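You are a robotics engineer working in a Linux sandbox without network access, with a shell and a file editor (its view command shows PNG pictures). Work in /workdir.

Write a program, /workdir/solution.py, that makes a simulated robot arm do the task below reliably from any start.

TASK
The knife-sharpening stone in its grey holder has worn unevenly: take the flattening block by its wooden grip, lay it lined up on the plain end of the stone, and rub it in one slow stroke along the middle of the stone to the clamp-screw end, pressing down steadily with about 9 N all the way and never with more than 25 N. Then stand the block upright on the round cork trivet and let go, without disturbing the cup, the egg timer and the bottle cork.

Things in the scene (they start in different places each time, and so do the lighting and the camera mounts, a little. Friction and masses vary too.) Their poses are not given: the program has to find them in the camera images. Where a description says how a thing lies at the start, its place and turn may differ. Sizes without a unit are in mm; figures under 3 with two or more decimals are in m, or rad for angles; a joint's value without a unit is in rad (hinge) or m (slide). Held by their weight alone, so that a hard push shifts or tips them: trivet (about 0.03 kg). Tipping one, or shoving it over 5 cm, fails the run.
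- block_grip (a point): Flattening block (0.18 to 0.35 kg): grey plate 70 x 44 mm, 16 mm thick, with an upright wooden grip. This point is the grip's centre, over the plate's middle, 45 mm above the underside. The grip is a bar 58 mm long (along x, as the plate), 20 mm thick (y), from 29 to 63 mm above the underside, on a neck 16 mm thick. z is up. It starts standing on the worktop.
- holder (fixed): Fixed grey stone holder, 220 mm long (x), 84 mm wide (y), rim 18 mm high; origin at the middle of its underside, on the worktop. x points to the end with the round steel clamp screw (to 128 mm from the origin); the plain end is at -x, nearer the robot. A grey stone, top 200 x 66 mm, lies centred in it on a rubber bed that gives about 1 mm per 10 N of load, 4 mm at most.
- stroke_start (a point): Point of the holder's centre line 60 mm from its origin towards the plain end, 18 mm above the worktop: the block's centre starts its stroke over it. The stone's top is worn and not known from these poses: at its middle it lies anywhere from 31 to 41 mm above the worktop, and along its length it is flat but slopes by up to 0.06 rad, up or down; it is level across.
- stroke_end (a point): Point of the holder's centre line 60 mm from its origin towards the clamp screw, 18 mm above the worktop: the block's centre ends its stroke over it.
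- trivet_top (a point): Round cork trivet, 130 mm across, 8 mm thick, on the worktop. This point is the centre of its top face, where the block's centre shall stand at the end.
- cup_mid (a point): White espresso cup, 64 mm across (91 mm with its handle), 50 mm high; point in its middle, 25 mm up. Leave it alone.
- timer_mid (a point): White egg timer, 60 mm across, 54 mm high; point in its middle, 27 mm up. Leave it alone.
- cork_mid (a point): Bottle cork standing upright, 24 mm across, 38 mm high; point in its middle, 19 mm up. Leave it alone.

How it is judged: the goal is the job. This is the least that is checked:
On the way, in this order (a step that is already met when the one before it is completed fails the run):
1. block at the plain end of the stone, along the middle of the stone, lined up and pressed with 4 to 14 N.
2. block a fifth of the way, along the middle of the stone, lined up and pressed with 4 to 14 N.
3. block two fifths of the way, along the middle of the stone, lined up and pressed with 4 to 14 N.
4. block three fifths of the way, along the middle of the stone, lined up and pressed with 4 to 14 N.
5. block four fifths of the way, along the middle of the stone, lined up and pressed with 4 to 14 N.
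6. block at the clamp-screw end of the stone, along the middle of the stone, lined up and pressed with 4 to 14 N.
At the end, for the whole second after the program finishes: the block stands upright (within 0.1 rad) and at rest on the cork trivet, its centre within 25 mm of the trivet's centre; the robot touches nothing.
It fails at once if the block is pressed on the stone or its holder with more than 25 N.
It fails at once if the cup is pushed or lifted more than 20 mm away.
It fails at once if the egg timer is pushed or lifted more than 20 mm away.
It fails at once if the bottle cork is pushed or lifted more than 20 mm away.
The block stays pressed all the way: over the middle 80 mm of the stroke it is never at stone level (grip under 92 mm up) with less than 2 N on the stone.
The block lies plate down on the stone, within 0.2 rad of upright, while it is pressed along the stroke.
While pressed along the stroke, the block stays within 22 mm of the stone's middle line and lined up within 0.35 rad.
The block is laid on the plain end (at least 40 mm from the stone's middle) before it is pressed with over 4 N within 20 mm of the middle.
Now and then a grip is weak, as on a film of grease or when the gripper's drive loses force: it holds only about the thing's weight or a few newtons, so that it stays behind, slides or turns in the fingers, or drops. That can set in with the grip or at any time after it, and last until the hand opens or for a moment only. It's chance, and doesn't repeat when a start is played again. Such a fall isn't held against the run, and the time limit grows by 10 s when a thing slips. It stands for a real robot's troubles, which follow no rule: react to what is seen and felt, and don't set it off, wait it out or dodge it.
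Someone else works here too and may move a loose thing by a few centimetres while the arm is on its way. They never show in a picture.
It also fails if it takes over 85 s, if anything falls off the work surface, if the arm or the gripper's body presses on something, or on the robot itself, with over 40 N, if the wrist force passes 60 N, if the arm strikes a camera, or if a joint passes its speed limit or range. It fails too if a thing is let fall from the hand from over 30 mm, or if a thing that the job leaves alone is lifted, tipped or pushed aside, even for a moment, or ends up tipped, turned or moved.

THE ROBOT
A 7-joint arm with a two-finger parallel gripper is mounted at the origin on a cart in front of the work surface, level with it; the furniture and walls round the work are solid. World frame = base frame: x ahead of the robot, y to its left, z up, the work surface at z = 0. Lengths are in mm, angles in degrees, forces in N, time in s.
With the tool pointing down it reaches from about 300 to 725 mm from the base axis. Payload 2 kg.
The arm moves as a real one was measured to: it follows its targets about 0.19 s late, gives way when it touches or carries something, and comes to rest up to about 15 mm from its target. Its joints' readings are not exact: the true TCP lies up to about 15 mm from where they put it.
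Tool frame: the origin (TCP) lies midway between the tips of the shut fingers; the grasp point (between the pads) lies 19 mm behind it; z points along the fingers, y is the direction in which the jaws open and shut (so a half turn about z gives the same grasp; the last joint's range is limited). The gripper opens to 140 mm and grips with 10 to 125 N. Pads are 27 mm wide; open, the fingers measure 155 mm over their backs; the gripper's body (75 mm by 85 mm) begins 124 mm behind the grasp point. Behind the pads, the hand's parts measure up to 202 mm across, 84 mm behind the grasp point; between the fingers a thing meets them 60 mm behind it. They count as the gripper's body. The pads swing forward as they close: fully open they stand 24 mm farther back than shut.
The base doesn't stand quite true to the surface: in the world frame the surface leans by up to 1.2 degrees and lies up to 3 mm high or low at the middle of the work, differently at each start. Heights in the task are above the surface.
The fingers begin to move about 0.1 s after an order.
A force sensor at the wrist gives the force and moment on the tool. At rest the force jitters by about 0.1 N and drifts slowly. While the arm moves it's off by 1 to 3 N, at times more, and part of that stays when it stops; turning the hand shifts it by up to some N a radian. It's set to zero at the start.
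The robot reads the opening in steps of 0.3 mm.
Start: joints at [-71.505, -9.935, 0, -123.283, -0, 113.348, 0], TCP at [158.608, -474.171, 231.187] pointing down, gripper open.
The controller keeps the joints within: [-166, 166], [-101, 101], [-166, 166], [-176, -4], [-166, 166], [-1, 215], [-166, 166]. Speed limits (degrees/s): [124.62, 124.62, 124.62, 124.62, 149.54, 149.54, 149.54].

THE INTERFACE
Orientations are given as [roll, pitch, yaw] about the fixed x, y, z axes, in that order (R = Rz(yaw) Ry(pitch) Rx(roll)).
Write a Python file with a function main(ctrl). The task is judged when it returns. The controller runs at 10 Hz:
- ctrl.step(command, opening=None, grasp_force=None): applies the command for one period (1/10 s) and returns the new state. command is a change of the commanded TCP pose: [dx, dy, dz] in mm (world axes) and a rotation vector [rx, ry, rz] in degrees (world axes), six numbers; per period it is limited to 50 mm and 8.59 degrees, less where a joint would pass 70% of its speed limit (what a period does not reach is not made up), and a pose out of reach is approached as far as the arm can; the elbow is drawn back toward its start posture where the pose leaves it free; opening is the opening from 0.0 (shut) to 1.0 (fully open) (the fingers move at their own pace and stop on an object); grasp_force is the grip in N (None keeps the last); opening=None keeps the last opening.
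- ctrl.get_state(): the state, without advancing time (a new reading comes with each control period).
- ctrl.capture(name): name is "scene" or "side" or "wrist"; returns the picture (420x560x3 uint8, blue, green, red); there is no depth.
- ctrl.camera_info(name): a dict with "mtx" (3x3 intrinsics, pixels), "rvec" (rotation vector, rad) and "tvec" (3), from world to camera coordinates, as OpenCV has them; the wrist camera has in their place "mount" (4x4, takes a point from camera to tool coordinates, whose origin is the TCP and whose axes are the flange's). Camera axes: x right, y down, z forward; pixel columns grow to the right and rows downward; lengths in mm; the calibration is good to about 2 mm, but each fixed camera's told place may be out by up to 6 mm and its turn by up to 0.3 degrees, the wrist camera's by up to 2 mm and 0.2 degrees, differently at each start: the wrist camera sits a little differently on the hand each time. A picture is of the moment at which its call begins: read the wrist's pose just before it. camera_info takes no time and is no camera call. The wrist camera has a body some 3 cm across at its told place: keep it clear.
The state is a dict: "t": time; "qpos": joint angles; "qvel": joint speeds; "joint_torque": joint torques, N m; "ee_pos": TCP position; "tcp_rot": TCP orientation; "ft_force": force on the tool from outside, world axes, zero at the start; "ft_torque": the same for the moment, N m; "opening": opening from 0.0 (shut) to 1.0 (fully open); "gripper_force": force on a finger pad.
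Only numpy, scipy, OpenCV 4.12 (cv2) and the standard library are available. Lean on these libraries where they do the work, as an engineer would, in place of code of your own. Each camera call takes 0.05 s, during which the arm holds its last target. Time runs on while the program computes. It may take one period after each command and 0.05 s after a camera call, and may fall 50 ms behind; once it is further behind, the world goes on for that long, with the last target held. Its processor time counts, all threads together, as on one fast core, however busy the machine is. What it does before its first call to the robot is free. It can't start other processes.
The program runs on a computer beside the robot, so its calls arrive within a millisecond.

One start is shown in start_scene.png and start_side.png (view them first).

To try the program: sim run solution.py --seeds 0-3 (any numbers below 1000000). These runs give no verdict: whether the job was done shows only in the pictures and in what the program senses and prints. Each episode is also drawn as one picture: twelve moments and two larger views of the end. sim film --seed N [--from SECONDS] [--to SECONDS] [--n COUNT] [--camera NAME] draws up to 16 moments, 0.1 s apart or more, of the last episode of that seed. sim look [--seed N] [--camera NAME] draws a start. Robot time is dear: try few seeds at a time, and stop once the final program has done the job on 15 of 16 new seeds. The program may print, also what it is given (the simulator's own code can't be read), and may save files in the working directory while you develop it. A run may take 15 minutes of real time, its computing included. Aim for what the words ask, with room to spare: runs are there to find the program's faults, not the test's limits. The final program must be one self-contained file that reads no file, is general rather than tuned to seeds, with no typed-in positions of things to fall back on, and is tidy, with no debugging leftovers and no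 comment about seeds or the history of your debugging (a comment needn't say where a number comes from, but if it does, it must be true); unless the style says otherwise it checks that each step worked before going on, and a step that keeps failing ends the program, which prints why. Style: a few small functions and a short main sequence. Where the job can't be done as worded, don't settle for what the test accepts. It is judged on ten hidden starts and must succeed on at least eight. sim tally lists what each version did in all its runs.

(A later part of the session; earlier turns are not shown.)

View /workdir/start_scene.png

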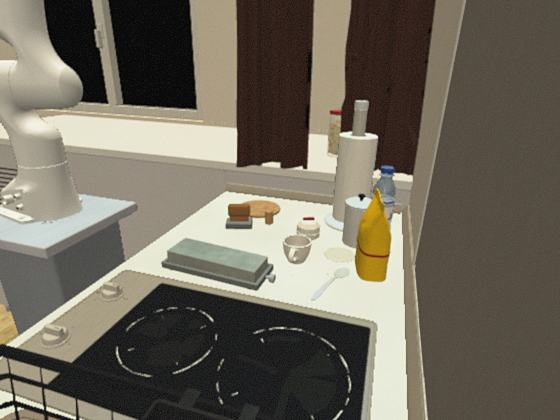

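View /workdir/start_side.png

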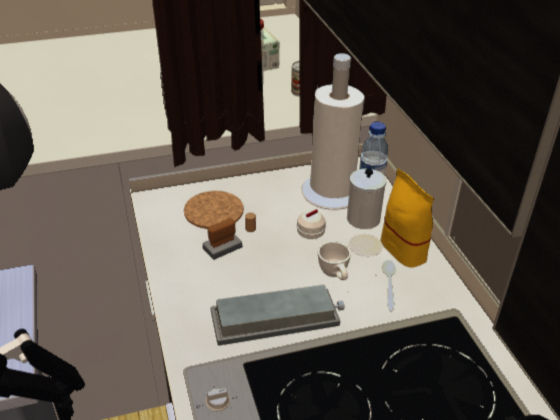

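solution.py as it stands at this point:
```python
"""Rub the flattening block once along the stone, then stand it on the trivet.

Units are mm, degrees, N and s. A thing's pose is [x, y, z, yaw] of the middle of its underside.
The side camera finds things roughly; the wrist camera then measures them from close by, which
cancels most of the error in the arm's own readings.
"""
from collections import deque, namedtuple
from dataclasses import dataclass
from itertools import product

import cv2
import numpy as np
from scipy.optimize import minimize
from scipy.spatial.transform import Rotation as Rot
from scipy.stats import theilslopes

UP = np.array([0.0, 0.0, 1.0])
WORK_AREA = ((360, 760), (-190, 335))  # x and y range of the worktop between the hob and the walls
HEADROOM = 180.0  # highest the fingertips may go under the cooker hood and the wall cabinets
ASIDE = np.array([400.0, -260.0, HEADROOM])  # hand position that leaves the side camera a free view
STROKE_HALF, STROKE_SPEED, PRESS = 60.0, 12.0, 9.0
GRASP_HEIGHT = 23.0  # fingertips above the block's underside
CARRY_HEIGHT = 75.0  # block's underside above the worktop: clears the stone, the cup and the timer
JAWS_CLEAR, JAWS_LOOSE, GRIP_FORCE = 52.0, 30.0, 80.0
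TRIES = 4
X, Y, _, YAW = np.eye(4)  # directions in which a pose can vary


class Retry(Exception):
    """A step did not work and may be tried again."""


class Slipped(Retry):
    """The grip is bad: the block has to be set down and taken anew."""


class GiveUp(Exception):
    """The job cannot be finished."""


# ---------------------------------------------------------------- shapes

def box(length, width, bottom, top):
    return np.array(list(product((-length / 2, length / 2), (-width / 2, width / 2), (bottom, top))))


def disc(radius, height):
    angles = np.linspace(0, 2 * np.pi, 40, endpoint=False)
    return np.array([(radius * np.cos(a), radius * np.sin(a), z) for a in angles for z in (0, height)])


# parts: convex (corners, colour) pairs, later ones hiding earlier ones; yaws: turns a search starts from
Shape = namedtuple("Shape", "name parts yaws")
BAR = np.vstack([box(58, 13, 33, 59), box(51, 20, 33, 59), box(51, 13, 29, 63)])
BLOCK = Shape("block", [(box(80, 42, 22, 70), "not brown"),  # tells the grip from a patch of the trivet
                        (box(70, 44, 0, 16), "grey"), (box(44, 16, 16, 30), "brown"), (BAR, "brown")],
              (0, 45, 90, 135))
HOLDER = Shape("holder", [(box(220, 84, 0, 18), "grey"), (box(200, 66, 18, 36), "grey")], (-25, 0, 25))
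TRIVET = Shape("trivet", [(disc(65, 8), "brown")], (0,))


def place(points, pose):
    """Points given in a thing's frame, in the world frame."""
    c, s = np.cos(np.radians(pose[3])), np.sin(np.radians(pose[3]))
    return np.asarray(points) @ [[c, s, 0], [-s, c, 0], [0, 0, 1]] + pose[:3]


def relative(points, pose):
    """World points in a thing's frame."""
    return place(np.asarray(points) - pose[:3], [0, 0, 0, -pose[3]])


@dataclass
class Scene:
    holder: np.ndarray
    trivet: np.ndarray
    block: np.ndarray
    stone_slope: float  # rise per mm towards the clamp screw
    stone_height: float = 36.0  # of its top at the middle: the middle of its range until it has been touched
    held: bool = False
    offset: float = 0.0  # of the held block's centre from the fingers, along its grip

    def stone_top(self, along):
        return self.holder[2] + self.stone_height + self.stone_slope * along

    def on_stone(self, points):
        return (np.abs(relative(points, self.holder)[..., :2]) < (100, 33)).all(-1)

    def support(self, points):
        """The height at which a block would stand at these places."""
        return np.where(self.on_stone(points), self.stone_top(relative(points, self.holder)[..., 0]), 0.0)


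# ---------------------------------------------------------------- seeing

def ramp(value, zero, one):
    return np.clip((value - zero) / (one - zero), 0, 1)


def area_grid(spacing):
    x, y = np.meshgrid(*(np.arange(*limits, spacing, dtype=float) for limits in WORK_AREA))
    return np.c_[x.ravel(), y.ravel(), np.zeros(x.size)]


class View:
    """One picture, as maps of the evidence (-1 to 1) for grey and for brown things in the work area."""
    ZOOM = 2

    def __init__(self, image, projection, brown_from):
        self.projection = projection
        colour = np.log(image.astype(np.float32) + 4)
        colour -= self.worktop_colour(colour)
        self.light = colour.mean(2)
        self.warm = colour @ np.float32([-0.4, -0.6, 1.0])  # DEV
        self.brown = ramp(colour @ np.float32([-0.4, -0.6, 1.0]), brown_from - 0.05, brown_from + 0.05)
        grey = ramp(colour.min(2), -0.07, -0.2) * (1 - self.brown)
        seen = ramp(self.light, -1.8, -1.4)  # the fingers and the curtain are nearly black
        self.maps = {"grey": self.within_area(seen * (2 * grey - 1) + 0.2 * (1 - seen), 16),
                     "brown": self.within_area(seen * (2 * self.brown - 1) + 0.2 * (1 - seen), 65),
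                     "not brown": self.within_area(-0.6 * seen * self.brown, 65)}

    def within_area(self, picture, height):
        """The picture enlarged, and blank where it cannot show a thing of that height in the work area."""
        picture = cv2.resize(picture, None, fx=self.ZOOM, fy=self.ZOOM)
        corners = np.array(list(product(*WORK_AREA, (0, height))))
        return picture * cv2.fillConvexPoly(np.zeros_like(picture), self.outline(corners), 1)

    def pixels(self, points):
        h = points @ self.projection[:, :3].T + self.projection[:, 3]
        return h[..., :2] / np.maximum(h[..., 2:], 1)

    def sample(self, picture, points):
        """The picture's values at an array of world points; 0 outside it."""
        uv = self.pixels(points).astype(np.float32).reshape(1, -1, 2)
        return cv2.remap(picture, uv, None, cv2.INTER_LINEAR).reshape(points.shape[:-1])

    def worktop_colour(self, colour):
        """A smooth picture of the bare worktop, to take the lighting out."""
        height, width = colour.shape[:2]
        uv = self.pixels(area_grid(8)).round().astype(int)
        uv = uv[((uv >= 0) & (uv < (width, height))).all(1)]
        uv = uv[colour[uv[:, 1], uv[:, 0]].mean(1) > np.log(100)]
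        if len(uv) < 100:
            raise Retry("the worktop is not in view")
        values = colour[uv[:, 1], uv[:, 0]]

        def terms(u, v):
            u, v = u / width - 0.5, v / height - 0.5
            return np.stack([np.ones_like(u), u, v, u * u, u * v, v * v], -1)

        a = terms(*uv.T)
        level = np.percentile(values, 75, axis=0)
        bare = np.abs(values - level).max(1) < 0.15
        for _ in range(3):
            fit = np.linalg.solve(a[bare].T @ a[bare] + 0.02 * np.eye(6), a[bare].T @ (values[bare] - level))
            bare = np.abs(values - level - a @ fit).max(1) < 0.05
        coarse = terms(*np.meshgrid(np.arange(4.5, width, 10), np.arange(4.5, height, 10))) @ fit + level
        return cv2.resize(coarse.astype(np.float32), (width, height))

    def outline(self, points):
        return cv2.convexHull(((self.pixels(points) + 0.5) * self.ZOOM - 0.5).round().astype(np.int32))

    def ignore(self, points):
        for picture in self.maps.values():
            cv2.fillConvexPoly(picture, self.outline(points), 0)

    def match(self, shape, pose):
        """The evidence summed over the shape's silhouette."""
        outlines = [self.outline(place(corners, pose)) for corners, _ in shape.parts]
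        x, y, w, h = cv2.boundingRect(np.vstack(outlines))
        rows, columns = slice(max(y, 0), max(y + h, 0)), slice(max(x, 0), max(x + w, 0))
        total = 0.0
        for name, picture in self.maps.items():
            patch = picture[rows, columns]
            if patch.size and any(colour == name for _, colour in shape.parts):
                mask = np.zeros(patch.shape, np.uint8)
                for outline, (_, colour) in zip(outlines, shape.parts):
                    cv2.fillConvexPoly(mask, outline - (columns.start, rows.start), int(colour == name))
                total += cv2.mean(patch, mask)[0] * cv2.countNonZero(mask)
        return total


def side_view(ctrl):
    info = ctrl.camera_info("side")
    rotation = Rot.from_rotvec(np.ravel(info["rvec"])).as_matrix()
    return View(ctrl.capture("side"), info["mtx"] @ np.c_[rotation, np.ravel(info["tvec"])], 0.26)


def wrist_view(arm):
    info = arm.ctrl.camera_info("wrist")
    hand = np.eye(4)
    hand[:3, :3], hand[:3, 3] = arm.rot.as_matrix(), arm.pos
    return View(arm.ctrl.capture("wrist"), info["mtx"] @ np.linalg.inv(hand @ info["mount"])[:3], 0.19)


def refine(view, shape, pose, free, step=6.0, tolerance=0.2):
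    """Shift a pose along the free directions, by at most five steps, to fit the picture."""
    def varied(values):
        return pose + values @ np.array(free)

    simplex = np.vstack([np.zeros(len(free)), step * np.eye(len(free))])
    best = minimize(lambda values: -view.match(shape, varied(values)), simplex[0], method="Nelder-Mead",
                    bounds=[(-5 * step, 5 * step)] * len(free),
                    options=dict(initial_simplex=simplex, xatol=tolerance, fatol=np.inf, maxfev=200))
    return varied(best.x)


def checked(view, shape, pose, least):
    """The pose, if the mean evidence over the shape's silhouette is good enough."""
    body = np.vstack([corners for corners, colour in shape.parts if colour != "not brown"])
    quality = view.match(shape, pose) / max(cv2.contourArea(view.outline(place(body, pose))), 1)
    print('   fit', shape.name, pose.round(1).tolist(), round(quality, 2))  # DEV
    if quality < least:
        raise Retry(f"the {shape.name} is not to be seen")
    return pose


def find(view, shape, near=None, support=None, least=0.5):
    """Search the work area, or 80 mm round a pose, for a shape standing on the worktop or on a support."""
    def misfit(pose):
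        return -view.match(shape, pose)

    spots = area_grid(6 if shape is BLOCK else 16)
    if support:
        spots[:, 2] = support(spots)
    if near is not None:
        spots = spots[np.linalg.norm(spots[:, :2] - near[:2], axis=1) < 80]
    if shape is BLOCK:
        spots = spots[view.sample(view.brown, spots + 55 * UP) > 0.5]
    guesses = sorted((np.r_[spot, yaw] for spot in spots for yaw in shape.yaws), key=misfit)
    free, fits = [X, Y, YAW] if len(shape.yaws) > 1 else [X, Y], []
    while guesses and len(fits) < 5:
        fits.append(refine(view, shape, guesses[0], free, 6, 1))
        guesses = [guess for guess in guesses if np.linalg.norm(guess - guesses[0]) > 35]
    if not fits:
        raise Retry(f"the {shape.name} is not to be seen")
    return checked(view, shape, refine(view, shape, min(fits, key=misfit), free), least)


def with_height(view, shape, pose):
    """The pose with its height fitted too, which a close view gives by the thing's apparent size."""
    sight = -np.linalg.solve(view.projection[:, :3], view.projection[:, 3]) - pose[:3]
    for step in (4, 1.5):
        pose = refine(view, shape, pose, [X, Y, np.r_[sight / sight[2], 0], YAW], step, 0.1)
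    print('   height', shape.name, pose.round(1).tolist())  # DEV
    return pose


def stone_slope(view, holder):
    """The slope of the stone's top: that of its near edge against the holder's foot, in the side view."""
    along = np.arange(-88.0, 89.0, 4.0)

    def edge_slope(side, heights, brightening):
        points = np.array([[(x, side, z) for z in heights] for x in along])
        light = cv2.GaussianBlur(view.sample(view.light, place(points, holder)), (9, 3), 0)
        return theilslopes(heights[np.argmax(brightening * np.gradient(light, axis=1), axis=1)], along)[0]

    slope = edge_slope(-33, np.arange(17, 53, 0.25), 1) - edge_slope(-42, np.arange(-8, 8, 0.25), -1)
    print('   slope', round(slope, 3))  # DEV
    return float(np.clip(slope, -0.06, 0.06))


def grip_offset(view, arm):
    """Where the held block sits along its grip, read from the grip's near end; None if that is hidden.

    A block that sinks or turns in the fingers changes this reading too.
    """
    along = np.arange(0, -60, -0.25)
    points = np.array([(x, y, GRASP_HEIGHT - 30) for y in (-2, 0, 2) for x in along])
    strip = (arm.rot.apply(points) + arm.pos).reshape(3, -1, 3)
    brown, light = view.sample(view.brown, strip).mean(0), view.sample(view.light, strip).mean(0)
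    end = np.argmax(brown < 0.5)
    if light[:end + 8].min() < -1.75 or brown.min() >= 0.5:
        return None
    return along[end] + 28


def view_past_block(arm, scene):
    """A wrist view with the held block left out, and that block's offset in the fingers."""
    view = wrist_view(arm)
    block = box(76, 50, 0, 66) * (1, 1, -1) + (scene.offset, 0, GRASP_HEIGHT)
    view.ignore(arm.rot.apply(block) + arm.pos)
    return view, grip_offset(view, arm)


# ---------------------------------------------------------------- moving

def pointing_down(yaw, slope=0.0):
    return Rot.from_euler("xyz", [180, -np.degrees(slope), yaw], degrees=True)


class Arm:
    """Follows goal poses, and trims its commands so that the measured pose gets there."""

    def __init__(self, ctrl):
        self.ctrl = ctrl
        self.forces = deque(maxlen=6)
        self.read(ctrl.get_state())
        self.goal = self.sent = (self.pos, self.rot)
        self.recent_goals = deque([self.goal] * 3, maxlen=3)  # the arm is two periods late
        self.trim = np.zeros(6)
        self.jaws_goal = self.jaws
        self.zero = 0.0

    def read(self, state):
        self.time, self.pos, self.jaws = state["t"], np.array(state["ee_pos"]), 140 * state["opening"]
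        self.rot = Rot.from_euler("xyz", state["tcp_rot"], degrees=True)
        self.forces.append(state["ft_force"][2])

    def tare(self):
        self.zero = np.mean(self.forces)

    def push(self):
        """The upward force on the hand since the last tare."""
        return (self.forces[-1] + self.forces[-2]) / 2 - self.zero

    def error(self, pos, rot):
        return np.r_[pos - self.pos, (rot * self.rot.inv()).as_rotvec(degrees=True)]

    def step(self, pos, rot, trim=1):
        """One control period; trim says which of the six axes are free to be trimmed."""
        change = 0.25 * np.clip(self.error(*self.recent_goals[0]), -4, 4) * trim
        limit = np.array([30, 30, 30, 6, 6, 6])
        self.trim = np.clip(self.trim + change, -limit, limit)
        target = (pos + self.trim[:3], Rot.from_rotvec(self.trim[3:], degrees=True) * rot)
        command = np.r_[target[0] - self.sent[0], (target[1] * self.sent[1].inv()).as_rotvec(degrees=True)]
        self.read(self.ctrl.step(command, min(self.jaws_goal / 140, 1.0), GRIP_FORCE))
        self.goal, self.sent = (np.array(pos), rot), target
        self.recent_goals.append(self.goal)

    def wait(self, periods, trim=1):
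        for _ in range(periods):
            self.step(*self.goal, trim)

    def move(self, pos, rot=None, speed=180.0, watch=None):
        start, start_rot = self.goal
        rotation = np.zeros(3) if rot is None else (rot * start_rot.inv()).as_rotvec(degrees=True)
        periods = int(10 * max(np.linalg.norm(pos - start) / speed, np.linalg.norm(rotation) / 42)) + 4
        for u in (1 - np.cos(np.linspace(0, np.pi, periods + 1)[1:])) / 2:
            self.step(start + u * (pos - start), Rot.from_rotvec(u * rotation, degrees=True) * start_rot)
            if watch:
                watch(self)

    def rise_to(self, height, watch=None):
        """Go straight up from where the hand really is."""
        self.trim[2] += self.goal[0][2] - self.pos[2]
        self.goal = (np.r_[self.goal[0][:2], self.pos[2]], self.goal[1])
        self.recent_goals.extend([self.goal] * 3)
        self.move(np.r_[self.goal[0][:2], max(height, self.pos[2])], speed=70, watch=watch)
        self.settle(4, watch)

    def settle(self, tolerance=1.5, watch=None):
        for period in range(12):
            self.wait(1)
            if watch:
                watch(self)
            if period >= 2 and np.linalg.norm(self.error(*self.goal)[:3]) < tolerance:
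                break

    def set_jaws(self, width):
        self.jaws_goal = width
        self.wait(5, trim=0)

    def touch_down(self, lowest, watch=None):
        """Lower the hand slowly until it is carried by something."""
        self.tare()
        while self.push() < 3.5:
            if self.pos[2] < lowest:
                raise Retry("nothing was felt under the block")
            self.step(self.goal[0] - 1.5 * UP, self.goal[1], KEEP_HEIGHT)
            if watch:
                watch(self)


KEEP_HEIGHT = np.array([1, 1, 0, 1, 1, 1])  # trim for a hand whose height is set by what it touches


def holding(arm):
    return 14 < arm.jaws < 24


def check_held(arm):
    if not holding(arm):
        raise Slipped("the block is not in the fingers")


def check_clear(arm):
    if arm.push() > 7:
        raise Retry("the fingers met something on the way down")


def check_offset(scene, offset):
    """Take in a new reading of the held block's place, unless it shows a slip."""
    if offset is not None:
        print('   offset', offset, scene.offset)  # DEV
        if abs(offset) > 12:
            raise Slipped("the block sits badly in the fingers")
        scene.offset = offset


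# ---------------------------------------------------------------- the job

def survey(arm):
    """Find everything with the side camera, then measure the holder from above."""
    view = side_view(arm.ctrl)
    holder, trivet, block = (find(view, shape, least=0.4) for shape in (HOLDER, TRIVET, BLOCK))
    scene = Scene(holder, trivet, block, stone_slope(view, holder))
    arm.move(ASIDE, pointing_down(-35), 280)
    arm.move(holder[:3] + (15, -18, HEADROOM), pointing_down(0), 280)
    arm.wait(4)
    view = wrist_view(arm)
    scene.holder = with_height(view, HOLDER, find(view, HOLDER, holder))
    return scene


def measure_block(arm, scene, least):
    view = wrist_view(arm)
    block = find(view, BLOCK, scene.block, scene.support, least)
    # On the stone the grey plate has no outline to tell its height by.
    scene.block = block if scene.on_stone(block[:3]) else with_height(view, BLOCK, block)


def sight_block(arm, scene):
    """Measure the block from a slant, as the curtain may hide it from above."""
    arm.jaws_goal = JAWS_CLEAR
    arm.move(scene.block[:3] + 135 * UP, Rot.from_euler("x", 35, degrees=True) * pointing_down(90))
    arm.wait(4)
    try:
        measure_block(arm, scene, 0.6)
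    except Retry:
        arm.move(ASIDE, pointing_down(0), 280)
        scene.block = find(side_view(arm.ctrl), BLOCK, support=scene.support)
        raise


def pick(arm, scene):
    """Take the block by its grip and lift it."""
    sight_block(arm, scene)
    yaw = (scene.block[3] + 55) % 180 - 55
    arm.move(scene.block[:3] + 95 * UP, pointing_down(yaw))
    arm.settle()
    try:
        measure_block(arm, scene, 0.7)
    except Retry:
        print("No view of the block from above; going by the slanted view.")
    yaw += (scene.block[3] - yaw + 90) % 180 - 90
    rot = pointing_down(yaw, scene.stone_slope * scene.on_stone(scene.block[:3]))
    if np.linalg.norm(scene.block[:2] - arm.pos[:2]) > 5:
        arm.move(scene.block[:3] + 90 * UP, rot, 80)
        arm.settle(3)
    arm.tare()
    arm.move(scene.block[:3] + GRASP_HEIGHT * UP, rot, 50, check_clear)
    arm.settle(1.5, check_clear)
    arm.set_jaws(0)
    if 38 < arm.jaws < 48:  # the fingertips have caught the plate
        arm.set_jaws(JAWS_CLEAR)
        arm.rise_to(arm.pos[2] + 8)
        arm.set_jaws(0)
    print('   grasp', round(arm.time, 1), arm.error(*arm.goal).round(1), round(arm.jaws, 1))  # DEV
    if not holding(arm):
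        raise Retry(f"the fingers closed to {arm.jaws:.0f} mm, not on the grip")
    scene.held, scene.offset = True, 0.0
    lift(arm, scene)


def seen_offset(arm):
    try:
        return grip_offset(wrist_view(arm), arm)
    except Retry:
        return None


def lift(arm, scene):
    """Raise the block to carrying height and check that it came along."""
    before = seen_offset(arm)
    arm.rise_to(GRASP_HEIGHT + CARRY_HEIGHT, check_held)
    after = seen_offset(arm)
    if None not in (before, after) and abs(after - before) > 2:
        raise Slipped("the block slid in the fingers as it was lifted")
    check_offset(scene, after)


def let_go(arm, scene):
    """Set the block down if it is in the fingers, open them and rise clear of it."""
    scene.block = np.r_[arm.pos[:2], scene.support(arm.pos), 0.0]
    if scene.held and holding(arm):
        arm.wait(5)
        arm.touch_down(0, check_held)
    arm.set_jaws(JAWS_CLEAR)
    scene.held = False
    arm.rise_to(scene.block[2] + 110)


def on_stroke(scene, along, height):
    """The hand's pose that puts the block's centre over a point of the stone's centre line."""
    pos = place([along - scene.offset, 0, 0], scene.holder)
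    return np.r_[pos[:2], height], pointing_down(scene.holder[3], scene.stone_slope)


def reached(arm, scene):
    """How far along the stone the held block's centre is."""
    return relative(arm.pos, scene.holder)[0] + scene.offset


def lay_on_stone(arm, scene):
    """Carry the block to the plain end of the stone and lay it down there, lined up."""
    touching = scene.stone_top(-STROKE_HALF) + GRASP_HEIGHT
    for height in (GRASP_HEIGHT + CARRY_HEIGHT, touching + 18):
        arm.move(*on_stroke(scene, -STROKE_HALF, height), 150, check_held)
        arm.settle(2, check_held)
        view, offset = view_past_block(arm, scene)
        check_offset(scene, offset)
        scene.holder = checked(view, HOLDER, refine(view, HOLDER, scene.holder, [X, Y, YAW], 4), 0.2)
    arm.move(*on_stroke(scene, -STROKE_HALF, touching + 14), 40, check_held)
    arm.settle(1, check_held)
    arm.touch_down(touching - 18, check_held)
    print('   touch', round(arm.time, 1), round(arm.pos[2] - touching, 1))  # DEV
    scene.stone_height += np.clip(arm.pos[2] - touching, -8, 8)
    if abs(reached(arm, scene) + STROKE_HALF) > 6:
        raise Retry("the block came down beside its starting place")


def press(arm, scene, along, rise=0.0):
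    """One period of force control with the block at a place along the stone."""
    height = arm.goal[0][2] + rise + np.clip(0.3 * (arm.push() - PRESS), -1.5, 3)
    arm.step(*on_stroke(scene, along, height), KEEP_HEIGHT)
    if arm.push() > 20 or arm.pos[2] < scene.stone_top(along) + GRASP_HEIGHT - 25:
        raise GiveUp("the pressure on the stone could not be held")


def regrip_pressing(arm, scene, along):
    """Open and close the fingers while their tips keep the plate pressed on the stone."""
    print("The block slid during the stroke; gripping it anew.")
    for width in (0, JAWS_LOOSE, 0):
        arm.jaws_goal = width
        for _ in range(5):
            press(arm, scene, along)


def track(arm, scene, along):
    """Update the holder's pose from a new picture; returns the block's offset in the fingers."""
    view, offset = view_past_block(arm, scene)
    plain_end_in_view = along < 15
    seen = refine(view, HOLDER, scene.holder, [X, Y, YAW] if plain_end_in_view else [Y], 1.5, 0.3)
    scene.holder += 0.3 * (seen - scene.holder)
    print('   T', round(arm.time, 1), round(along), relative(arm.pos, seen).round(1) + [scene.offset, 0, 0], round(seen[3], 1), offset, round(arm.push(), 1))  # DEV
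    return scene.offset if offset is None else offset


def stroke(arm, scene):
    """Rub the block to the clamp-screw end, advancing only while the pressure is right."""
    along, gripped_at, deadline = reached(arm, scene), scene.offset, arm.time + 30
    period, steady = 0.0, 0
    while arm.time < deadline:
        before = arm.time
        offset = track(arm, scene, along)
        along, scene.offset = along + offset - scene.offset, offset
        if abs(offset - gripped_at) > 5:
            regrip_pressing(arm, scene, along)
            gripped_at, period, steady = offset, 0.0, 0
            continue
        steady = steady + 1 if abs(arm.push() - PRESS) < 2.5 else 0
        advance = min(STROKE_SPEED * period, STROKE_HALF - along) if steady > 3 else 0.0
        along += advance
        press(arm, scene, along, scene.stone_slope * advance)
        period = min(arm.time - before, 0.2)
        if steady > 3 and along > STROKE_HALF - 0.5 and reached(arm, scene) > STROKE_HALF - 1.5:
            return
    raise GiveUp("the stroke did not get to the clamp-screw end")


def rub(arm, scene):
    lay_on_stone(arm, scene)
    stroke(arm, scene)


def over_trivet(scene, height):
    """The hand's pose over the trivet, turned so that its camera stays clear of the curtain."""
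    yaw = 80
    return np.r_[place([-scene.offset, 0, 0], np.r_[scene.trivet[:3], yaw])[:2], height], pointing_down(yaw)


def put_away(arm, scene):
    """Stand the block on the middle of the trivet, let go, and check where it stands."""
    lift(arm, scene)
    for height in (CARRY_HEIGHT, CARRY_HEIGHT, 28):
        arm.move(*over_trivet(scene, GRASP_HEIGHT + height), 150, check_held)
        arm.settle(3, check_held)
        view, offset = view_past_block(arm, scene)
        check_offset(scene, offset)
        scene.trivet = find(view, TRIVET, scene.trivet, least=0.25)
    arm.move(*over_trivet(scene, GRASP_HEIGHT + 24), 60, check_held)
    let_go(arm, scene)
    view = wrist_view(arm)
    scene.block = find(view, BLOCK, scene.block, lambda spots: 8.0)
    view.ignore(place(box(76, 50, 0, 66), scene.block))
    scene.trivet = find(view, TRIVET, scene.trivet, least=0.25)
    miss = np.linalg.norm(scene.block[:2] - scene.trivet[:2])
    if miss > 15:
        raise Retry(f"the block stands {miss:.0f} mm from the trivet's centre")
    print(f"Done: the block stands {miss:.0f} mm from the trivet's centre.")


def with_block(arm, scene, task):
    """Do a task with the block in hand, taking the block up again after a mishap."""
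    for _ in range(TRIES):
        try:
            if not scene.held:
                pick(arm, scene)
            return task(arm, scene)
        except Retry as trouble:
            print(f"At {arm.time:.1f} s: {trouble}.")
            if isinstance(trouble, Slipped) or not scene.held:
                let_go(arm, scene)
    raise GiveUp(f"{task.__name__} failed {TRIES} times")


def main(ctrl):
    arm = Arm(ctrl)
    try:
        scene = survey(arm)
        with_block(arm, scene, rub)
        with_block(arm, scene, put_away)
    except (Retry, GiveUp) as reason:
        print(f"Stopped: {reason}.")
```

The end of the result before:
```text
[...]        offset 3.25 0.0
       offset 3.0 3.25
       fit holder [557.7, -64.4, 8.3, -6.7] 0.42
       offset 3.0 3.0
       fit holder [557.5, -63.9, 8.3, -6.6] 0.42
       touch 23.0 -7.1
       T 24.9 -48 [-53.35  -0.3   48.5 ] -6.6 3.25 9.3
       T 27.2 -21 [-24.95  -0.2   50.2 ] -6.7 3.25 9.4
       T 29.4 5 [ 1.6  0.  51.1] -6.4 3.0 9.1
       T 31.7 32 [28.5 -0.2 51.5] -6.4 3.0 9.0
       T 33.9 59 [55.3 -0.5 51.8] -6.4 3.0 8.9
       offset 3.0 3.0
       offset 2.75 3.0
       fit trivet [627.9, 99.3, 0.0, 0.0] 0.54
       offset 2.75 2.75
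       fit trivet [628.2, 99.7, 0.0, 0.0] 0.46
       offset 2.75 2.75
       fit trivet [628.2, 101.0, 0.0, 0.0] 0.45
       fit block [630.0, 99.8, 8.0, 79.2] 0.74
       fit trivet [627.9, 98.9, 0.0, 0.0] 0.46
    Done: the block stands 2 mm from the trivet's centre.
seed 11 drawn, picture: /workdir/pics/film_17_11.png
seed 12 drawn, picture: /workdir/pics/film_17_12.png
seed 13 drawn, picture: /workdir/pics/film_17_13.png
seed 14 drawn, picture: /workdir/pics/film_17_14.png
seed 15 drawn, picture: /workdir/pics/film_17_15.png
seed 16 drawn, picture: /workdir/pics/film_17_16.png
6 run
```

```bash
cd /workdir; python3 - <<'E'
s=open('solution.py').read()
a=s.index("def checked(");b=s.index("def find(")
s=s[:a]+'''def quality(view, shape, pose):
    """The mean evidence over the shape's silhouette: near 1 for a good fit in full view."""
    body = np.vstack([corners for corners, colour in shape.parts if colour != "not brown"])
    return view.match(shape, pose) / max(cv2.contourArea(view.outline(place(body, pose))), 1)


def checked(view, shape, pose, least):
    print('   fit', shape.name, pose.round(1).tolist(), round(quality(view, shape, pose), 2))  # DEV
    if quality(view, shape, pose) < least:
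        raise Retry(f"the {shape.name} is not to be seen")
    return pose


'''+s[b:]
s=s.replace('''    offset: float = 0.0  # of the held block's centre from the fingers, along its grip
''','''    offset: float = 0.0  # of the held block's centre from the fingers, along its grip
    gripped_at: float = None  # the first offset seen with the present grip
''')
s=s.replace('''        return np.where(self.on_stone(points), self.stone_top(relative(points, self.holder)[..., 0]), 0.0)
''','''        on_trivet = np.linalg.norm(points[..., :2] - self.trivet[:2], axis=-1) < 65
        return np.where(self.on_stone(points), self.stone_top(relative(points, self.holder)[..., 0]), 8 * on_trivet)
''')
a=s.index("    def rise_to(");b=s.index("    def settle(")
s=s[:a]+'''    def halt(self):
        """Aim for the height the hand really has, which ends any pressing."""
        self.goal = (np.r_[self.goal[0][:2], self.pos[2]], self.goal[1])
        self.recent_goals.extend([self.goal] * 3)

    def rise_to(self, height, watch=None):
        self.halt()
        self.move(np.r_[self.goal[0][:2], max(height, self.pos[2])], speed=70, watch=watch)
        self.settle(4, watch)

'''+s[b:]
a=s.index("KEEP_HEIGHT = ")
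s=s[:a].rstrip()+"\n\n\n"+'''def holding(arm):
    return 14 < arm.jaws < 24


def check_held(arm):
    if not holding(arm):
        raise Slipped("the block has left the fingers")


def check_clear(arm):
    if arm.push() > 6:
        arm.halt()
        raise Slipped("the hand met something on its way down")


def descend(arm, pos, rot, tolerance, watch=None):
    """Go down to a pose that should be free, and stop if it is not."""
    def guard(_):
        check_clear(arm)
        if watch:
            watch(arm)

    arm.tare()
    arm.move(pos, rot, 45, guard)
    arm.settle(tolerance, guard)


def check_offset(scene, offset):
    """Take in a new reading of the held block's place, unless it shows a slip."""
    if offset is None:
        return
    print('   offset', offset, scene.gripped_at)  # DEV
    if scene.gripped_at is None:
        scene.gripped_at = offset
    if abs(offset - scene.gripped_at) > 2 or abs(offset) > 14:
        raise Slipped("the block has shifted in the fingers")
    scene.offset = offset


# ---------------------------------------------------------------- taking and leaving the block

def survey(arm):
    """Find everything with the side camera, then measure the holder from above."""
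    view = side_view(arm.ctrl)
    holder, trivet, block = (find(view, shape, least=0.4) for shape in (HOLDER, TRIVET, BLOCK))
    scene = Scene(holder, trivet, block, stone_slope(view, holder))
    arm.move(ASIDE, pointing_down(-35), 280)
    arm.move(holder[:3] + (15, -18, HEADROOM), pointing_down(0), 280)
    arm.wait(4)
    view = wrist_view(arm)
    scene.holder = with_height(view, HOLDER, find(view, HOLDER, holder))
    return scene


def measure_block(view, scene):
    """Update the block's pose. Its height is fitted only where the plate's whole outline shows."""
    block = find(view, BLOCK, scene.block, scene.support, 0.45)
    if not scene.on_stone(block[:3]) and quality(view, BLOCK, block) > 0.75:
        block = with_height(view, BLOCK, block)
    scene.block = block


def look_aslant(arm, scene):
    """A wrist view of the block from a slant, as the curtain may hide it from above."""
    arm.jaws_goal = JAWS_CLEAR
    arm.move(scene.block[:3] + 130 * UP, Rot.from_euler("x", 35, degrees=True) * pointing_down(90))
    arm.wait(4)
    return wrist_view(arm)


def line_up_over_block(arm, scene):
    """Measure the block and bring the open hand over it; returns the hand's turn for the grasp."""
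    try:
        measure_block(look_aslant(arm, scene), scene)
    except Retry:
        arm.move(ASIDE, pointing_down(0), 280)
        scene.block = find(side_view(arm.ctrl), BLOCK, support=scene.support)
        measure_block(look_aslant(arm, scene), scene)
    yaw = (scene.block[3] + 55) % 180 - 55
    arm.move(scene.block[:3] + 95 * UP, pointing_down(yaw))
    arm.settle(2.5)
    try:
        measure_block(wrist_view(arm), scene)
    except Retry:
        print("No view of the block from above; going by the slanted view.")
    yaw += (scene.block[3] - yaw + 90) % 180 - 90
    rot = pointing_down(yaw, scene.stone_slope * scene.on_stone(scene.block[:3]))
    arm.move(scene.block[:3] + 85 * UP, rot, 80)
    arm.settle(3)
    return rot


def pick(arm, scene):
    """Take the block by its grip and lift it."""
    rot = line_up_over_block(arm, scene)
    descend(arm, scene.block[:3] + GRASP_HEIGHT * UP, rot, 1.5)
    arm.set_jaws(0)
    if 38 < arm.jaws < 48:  # the fingertips have caught the plate
        arm.set_jaws(JAWS_CLEAR)
        arm.rise_to(arm.pos[2] + 8)
        arm.set_jaws(0)
    print('   grasp', round(arm.time, 1), arm.error(*arm.goal).round(1), round(arm.jaws, 1))  # DEV
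    if not holding(arm):
        raise Retry(f"the fingers closed to {arm.jaws:.0f} mm, not on the grip")
    scene.held, scene.offset, scene.gripped_at = True, 0.0, None
    lift(arm, scene)


def lift(arm, scene):
    """Raise the block to carrying height and check that it came along."""
    check_offset(scene, seen_offset(arm))
    arm.rise_to(GRASP_HEIGHT + CARRY_HEIGHT, check_held)
    check_offset(scene, seen_offset(arm))


def let_go(arm, scene):
    """Set the block down if it is in the fingers, open them and rise clear of it."""
    scene.block = np.r_[arm.pos[:2], scene.support(arm.pos), 0.0]
    arm.halt()
    if scene.held and holding(arm):
        arm.wait(4)
        arm.touch_down(0)
        arm.halt()
        print('   down', round(arm.time, 1), round(arm.pos[2] - GRASP_HEIGHT, 1))  # DEV
    arm.set_jaws(JAWS_CLEAR)
    scene.held = False
    arm.rise_to(scene.block[2] + 100)


# ---------------------------------------------------------------- the stroke

def on_stroke(scene, along, height):
    """The hand's pose that puts the block's centre over a point of the stone's centre line."""
    pos = place([along - scene.offset, 0, 0], scene.holder)
    return np.r_[pos[:2], height], pointing_down(scene.holder[3], scene.stone_slope)


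def reached(arm, scene):
    """How far along the stone the held block's centre is."""
    return relative(arm.pos, scene.holder)[0] + scene.offset


def measure_holder(arm, scene):
    view, offset = view_past_block(arm, scene)
    check_offset(scene, offset)
    scene.holder = checked(view, HOLDER, refine(view, HOLDER, scene.holder, [X, Y, YAW], 4), 0.2)


def lay_on_stone(arm, scene):
    """Carry the block to the plain end of the stone and lay it down there, lined up."""
    touching = scene.stone_top(-STROKE_HALF) + GRASP_HEIGHT
    arm.move(*on_stroke(scene, -STROKE_HALF, GRASP_HEIGHT + CARRY_HEIGHT), 150, check_held)
    arm.settle(3, check_held)
    measure_holder(arm, scene)
    descend(arm, *on_stroke(scene, -STROKE_HALF, touching + 14), 2, check_held)
    measure_holder(arm, scene)
    descend(arm, *on_stroke(scene, -STROKE_HALF, touching + 12), 1, check_held)
    arm.touch_down(touching - 20, check_held)
    print('   touch', round(arm.time, 1), round(arm.pos[2] - touching, 1))  # DEV
    scene.stone_height += np.clip(arm.pos[2] - touching, -8, 8)
    if abs(reached(arm, scene) + STROKE_HALF) > 7:
        raise Retry("the block came down beside its starting place")


def press(arm, scene, along, rise=0.0):
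    """One period of force control with the block at a place along the stone."""
    height = arm.goal[0][2] + rise + np.clip(0.3 * (arm.push() - PRESS), -1.5, 3)
    arm.step(*on_stroke(scene, along, height), KEEP_HEIGHT)
    if arm.push() > 20 or arm.pos[2] < scene.stone_top(along) + GRASP_HEIGHT - 25:
        arm.rise_to(arm.pos[2] + 5)
        raise GiveUp("the pressure on the stone could not be held")


def track(arm, scene, along):
    """Update the holder's pose and the block's offset from a new picture; returns the offset's change."""
    view, offset = view_past_block(arm, scene)
    plain_end_in_view = along < 15
    seen = refine(view, HOLDER, scene.holder, [X, Y, YAW] if plain_end_in_view else [Y], 1.5, 0.3)
    scene.holder += 0.3 * (seen - scene.holder)
    print('   T', round(arm.time, 1), round(along), (relative(arm.pos, seen) + [scene.offset, 0, 0]).round(1), round(seen[3], 1), offset, round(arm.push(), 1))  # DEV
    change = 0.0 if offset is None else offset - scene.offset
    scene.offset += change
    return change


def regrip(arm, scene):
    """Renew a weak grip in mid-stroke, keeping the block pressed if that can be done."""
    along = reached(arm, scene)
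    if abs(scene.offset) < 14:
        print(f"At {arm.time:.1f} s: the block slides in the fingers; gripping anew with the fingertips on its plate.")
        for width in (0, JAWS_LOOSE, 0):
            arm.jaws_goal = width
            for _ in range(5):
                press(arm, scene, along)
    else:
        print(f"At {arm.time:.1f} s: the fingers near the grip's end; letting go to grip its middle.")
        arm.halt()
        arm.set_jaws(JAWS_LOOSE)
        arm.rise_to(arm.pos[2] + 7)
        arm.jaws_goal, scene.offset = JAWS_CLEAR, 0.0
        arm.move(*on_stroke(scene, along, arm.goal[0][2]), 40)
        arm.settle()
        arm.set_jaws(0)
    if not holding(arm):
        raise GiveUp("the block could not be gripped anew in mid-stroke")
    track(arm, scene, along)
    scene.gripped_at = scene.offset


def stroke(arm, scene):
    """Rub the block to the clamp-screw end, advancing only while the pressure is right."""
    along, deadline = reached(arm, scene), arm.time + 35
    scene.gripped_at, steady = scene.offset, 0
    while arm.time < deadline:
        along += track(arm, scene, along)
        if abs(scene.offset - scene.gripped_at) > 4:
            regrip(arm, scene)
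            along, steady = reached(arm, scene), 0
        steady = steady + 1 if abs(arm.push() - PRESS) < 2.5 else 0
        advance = min(STROKE_STEP, STROKE_HALF - along) if steady > 3 else 0.0
        along += advance
        press(arm, scene, along, scene.stone_slope * advance)
        if steady > 3 and along > STROKE_HALF - 0.5 and reached(arm, scene) > STROKE_HALF - 1.5:
            scene.gripped_at = scene.offset
            return
    raise GiveUp("the stroke did not get to the clamp-screw end")


def rub(arm, scene):
    lay_on_stone(arm, scene)
    stroke(arm, scene)


# ---------------------------------------------------------------- putting the block away

def over_trivet(scene, height):
    """The hand's pose with the block over the trivet, turned so that the camera stays clear of the curtain."""
    yaw = 80
    pos = place([-scene.offset, 0, 0], np.r_[scene.trivet[:3], yaw])
    return np.r_[pos[:2], GRASP_HEIGHT + height], pointing_down(yaw)


def measure_trivet(arm, scene):
    view, offset = view_past_block(arm, scene)
    scene.trivet = find(view, TRIVET, scene.trivet, least=0.25)
    check_offset(scene, offset)


def check_standing(arm, scene):
    """See that the block stands upright on the middle of the trivet."""
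    view = look_aslant(arm, scene)
    scene.block = find(view, BLOCK, scene.block, scene.support, 0.4)
    view.ignore(place(box(70, 44, 0, 63), scene.block))
    scene.trivet = find(view, TRIVET, scene.trivet, least=0.3)
    miss = np.linalg.norm(scene.block[:2] - scene.trivet[:2])
    if miss > 15:
        raise Retry(f"the block stands {miss:.0f} mm from the trivet's centre")
    print(f"Done: the block stands {miss:.0f} mm from the trivet's centre.")


def put_away(arm, scene):
    """Stand the block on the middle of the trivet and let go."""
    lift(arm, scene)
    for _ in range(2):
        arm.move(*over_trivet(scene, CARRY_HEIGHT), 150, check_held)
        arm.settle(3, check_held)
        measure_trivet(arm, scene)
    descend(arm, *over_trivet(scene, 30), 3, check_held)
    measure_trivet(arm, scene)
    descend(arm, *over_trivet(scene, 25), 2, check_held)
    let_go(arm, scene)
    check_standing(arm, scene)


# ---------------------------------------------------------------- the job

def with_block(arm, scene, task):
    """Do a task with the block in hand, taking the block up again after a mishap."""
    for _ in range(TRIES):
        try:
            if not scene.held:
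                pick(arm, scene)
            return task(arm, scene)
        except Retry as trouble:
            print(f"At {arm.time:.1f} s: {trouble}.")
            if isinstance(trouble, Slipped) or not scene.held:
                let_go(arm, scene)
    raise GiveUp(f"'{task.__name__}' failed {TRIES} times")


def main(ctrl):
    arm = Arm(ctrl)
    try:
        scene = survey(arm)
        with_block(arm, scene, rub)
        with_block(arm, scene, put_away)
    except (Retry, GiveUp) as reason:
        print(f"Stopped: {reason}.")
'''
s=s.replace("STROKE_HALF, STROKE_SPEED, PRESS = 60.0, 12.0, 9.0","STROKE_HALF, PRESS = 60.0, 9.0\nSTROKE_STEP = 1.8  # advance per picture and command, which take 0.15 s together")
s=s.replace("JAWS_LOOSE, GRIP_FORCE = 52.0, 30.0","JAWS_LOOSE, GRIP_FORCE = 52.0, 32.0")
s=s.replace("X, Y, _, YAW = np.eye(4)  # directions in which a pose can vary\n","X, Y, _, YAW = np.eye(4)  # directions in which a pose can vary\nKEEP_HEIGHT = np.array([1, 1, 0, 1, 1, 1])  # axes to trim while the hand's height is set by what it touches\n")
s=s.replace('''def view_past_block(''','''def seen_offset(arm):
    try:
        return grip_offset(wrist_view(arm), arm)
    except Retry:
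        return None


def view_past_block(''')
open('solution.py','w').write(s)
# harness fault injection: loosen the jaws at a trigger until the program opens them n times
h=open('dev/harness.txt').read()
h=h.replace("""            st=ctrl.step(c,o,f); s.log""","""            import sys as _s
            fr=_s._getframe(); names=[]; loc={}
            while fr: names.append(fr.f_code.co_name); loc[fr.f_code.co_name]=fr.f_locals; fr=fr.f_back
            if PLAN and not s.weak and PLAN[0][0] in names and PLAN[0][1](loc,ctrl.get_state()):
                s.weak=PLAN.pop(0)[2]; s.z0=ctrl.get_state()['ee_pos'][2]; print('INJECT',ctrl.get_state()['t'])
            if s.weak and o>0.15 and s.last<0.15: s.weak-=1
            s.last=o
            loose=s.weak and o<0.15 and ctrl.get_state()['ee_pos'][2]<s.z0+42
            st=ctrl.step(c,21.5/140 if loose else o,f); s.log""").replace("s.log=[];","s.log=[]; s.weak=0; s.last=0;")
open('dev/harness.txt','w').write("\nPLAN=[]\n"+h)
E
cat > dev/inj.sh <<'E'
cd /workdir; (cat solution.py dev/harness.txt; echo "PLAN=$2") > dev/run.py; sim run dev/run.py --seeds $1 > dev/out_$1.txt; cat dev/out_$1.txt | awk -v n=${3:-3} '/   T /{if(c++%n)next}{print}'
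E
sh dev/inj.sh 17 "[('lift',lambda l,s:True,1),('stroke',lambda l,s:l['stroke']['along']>-10,1)]"; sh dev/inj.sh 18 "[('stroke',lambda l,s:l['stroke']['along']>20,1),('lift',lambda l,s:True,1)]" 6
```

```text
seed 17: stopped at 73.03 s: the program stopped with an error, or used up its computing time (73.03 s, 1.72 s of it while the program computed)
  peaks (forces smoothed over 0.04 s; joint_speed as a share of its limit): {'wrist_N': 7.78, 'joint_speed': 0.63}
  printed:
    Traceback (most recent call last):
      File "/workdir/dev/run.py", line 716, in main
        pickle.dump(dict(info=info,log=w.log,shots=w.shots),open(f'/workdir/dev/r_{key}.pkl','wb'))
        ~~~~~~~~~~~^^^^^^^^^^^^^^^^^^^^^^^^^^^^^^^^^^^^^^^^^^^^^^^^^^^^^^^^^^^^^^^^^^^^^^^^^^^^^^^^
    OSError: [Errno 27] File too large
    key 56445
       fit holder [556.9, -70.4, 0.0, -4.9] 0.92
       fit trivet [616.3, 200.2, 0.0, 0.0] 0.81
       fit block [439.3, 125.1, 0.0, 49.8] 0.72
       slope -0.049
       fit holder [565.6, -78.4, 0.0, -6.6] 1.0
       height holder [565.8, -78.3, 3.3, -6.6]
       fit block [443.2, 123.8, 0.0, 47.8] 0.86
       height block [443.2, 123.8, 0.0, 47.8]
       fit block [452.5, 125.9, 0.0, 46.6] 0.93
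       height block [452.5, 125.9, -0.2, 46.6]
       grasp 12.3 [-0.9 -0.2 -0.2  0.1  0.2 -0. ] 18.3
       offset 1.25 None
    INJECT 12.3917
    At 13.7 s: the block has left the fingers.
       fit block [447.0, 121.6, 0.0, 47.2] 0.86
       height block [447.0, 122.2, -1.0, 47.1]
       fit block [456.3, 123.0, 0.0, 46.1] 0.93
       height block [456.1, 122.7, 0.8, 46.4]
       grasp 24.1 [-0.9 -0.2 -0.5  0.   0.2 -0. ] 18.0
       offset 1.25 None
       offset 1.25 1.25
       offset 1.25 1.25
       fit holder [566.2, -76.7, 3.3, -6.3] 0.33
       offset 1.25 1.25
       fit holder [566.0, -76.0, 3.3, -6.3] 0.3
       touch 31.8 -5.8
       T 31.8 -59 [-59.1  -0.7  56.1] -6.1 1.25 4.2
       T 32.2 -59 [-58.7  -0.6  55.7] -6.2 1.25 6.3
       T 32.6 -59 [-58.6  -0.5  55.5] -6.2 1.25 7.7
       T 33.1 -56 [-58.7  -0.5  55.4] -6.2 1.25 8.7
       T 33.5 -50 [-56.6   0.3  55.2] -6.2 1.25 9.2
       T 34.0 -45 [-47.6   1.4  54.8] -6.2 1.25 9.5
       T 34.5 -39 [-40.3   1.3  54.6] -6.2 1.25 10.3
       T 34.9 -34 [-36.    0.7  54.8] -6.2 1.25 9.6
       T 35.4 -29 [-31.5   0.1  54.7] -6.2 1.25 9.5
       T 35.8 -23 [-26.8  -0.1  54.6] -6.2 1.25 9.2
       T 36.2 -18 [-21.7  -0.4  54.5] -6.3 1.25 8.5
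       T 36.7 -12 [-16.3  -0.2  54.3] -6.2 1.25 9.2
    INJECT 36.9
       T 37.1 -7 [-12.1  -0.3  50.4] -6.2 1.75 9.8
       T 37.6 -1 [-5.  -0.4 50.5] -6.2 1.5 6.7
       T 38.0 4 [ 1.5 -0.1 50.1] -6.2 1.75 7.9
       T 38.5 10 [ 6.5 -0.2 49.8] -6.3 1.75 8.6
       T 39.0 15 [11.6 -0.  49.5] -6.2 1.75 8.5
       T 39.4 21 [17.  -0.1 49.2] -6.2 1.75 9.1
       T 39.9 26 [22.3 -0.1 48.9] -6.2 1.75 8.8
       T 40.3 31 [27.6 -0.1 48.6] -6.2 1.75 8.7
       T 40.8 37 [33.  -0.4 48.3] -6.2 1.75 8.9
       T 41.2 42 [38.5 -0.4 48. ] -6.2 1.75 9.1
       T 41.6 48 [44.  -0.4 47.8] -6.2 1.75 9.3
       T 42.1 53 [49.3 -0.4 47.5] -6.2 1.5 8.6
       T 42.5 58 [54.5 -0.1 47.2] -6.2 1.25 9.1
       offset 1.25 1.25
       offset -10.0 1.25
    At 44.4 s: the block has shifted in the fingers.
       down 45.9 74.5
       fit block [618.2, -90.7, 30.8, -10.0] 0.92
       fit block [626.5, -90.5, 30.5, -6.6] 0.94
       grasp 57.4 [ 0.   0.8 -1.   0.1  0.1 -0.3] 18.0
       offset -2.0 None
       offset -2.0 -2.0
       offset -2.0 -2.0
       offset -2.0 -2.0
       fit trivet [630.3, 194.8, 0.0, 0.0] 0.5
       offset -2.0 -2.0
       fit trivet [629.7, 195.0, 0.0, 0.0] 0.48
       offset -2.0 -2.0
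       fit trivet [629.0, 196.5, 0.0, 0.0] 0.48
       offset -2.0 -2.0
       down 68.9 16.6
       fit block [623.0, 196.3, 8.0, 80.3] 0.8
       fit trivet [621.3, 195.7, 0.0, 0.0] 0.66
    Done: the block stands 2 mm from the trivet's centre.
seed 17 drawn, picture: /workdir/pics/film_18_17.png
1 run
seed 18: stopped at 85.00 s: out of time (85.0 s, 1.64 s of it while the program computed)
  peaks (forces smoothed over 0.04 s; joint_speed as a share of its limit): {'wrist_N': 9.71, 'joint_speed': 0.59}; upsets: ['block was moved 35 mm at 5.2 s']
  printed:
    key 57038
       fit holder [490.6, 65.3, 0.0, -14.6] 0.87
       fit trivet [525.5, 254.2, 0.0, 0.0] 0.9
       fit block [627.8, 156.0, 0.0, 137.2] 0.79
       slope -0.046
       fit holder [498.8, 45.8, 0.0, -16.4] 1.0
       height holder [498.8, 45.9, 6.6, -16.2]
       fit block [659.7, 156.5, 0.0, 138.1] 0.9
       height block [659.3, 153.7, 3.4, 138.6]
       fit block [668.1, 148.4, 0.0, 137.2] 0.94
       height block [668.1, 148.6, 0.6, 137.3]
       grasp 17.6 [-1.2 -0.3  1.1 -0.   0.1 -0. ] 37.1
    At 17.6 s: the fingers closed to 37 mm, not on the grip.
       fit block [657.3, 155.6, 0.0, 137.3] 0.88
       height block [657.3, 152.6, 4.0, 136.7]
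       fit block [666.4, 147.3, 0.0, 136.7] 0.94
       height block [666.4, 147.5, 1.3, 136.4]
       grasp 34.2 [-2.8  0.1 -1.3  0.   0.4 -0.2] 18.3
       offset -4.75 None
       offset -4.75 -4.75
       offset -4.75 -4.75
       fit holder [499.0, 47.5, 6.6, -15.9] 0.33
       offset -4.75 -4.75
       fit holder [498.7, 48.1, 6.6, -15.8] 0.32
       touch 45.1 -15.4
       T 45.1 -59 [-58.   -0.6  46.4] -15.8 -4.75 3.6
       T 46.0 -59 [-57.2  -0.2  45.6] -15.9 -4.75 7.8
       T 47.0 -50 [-56.3   0.1  45.4] -15.8 -4.75 9.5
       T 47.9 -39 [-40.2   2.7  45. ] -15.9 -4.75 10.3
       T 48.8 -28 [-31.2   1.2  45. ] -15.9 -4.75 9.4
       T 49.6 -17 [-21.5  -0.1  44.8] -16.0 -4.75 9.5
       T 50.5 -7 [-10.9  -0.5  44.5] -16.0 -4.75 9.2
       T 51.5 4 [ 0.1 -0.3 44.2] -16.0 -4.75 9.1
       T 52.4 15 [10.8  0.3 43.8] -16.2 -4.75 9.1
    INJECT 52.7
       T 53.2 26 [23.4  0.1 41.7] -16.2 -4.25 7.3
       T 54.1 38 [34.7  0.7 40.8] -16.2 -3.75 8.8
       T 55.0 48 [44.7  0.6 40.1] -16.2 -3.75 8.5
       T 56.0 59 [55.4  0.4 39.3] -16.2 -3.75 9.1
       offset -3.75 -3.75
    At 57.8 s: the block has left the fingers.
       fit block [545.6, 31.8, 32.3, -20.1] 0.88
       fit block [556.2, 32.4, 32.0, 163.8] 0.91
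       grasp 71.2 [-0.2 -0.4 -0.8 -0.1  0.2  0. ] 17.8
       offset -2.0 None
    INJECT 71.2583
       offset -8.5 -2.0
    At 72.6 s: the block has shifted in the fingers.
       down 77.6 23.5
       fit block [545.1, 21.0, 32.1, 156.6] 0.89
seed 18 drawn, picture: /workdir/pics/film_19_18.png
1 run
```

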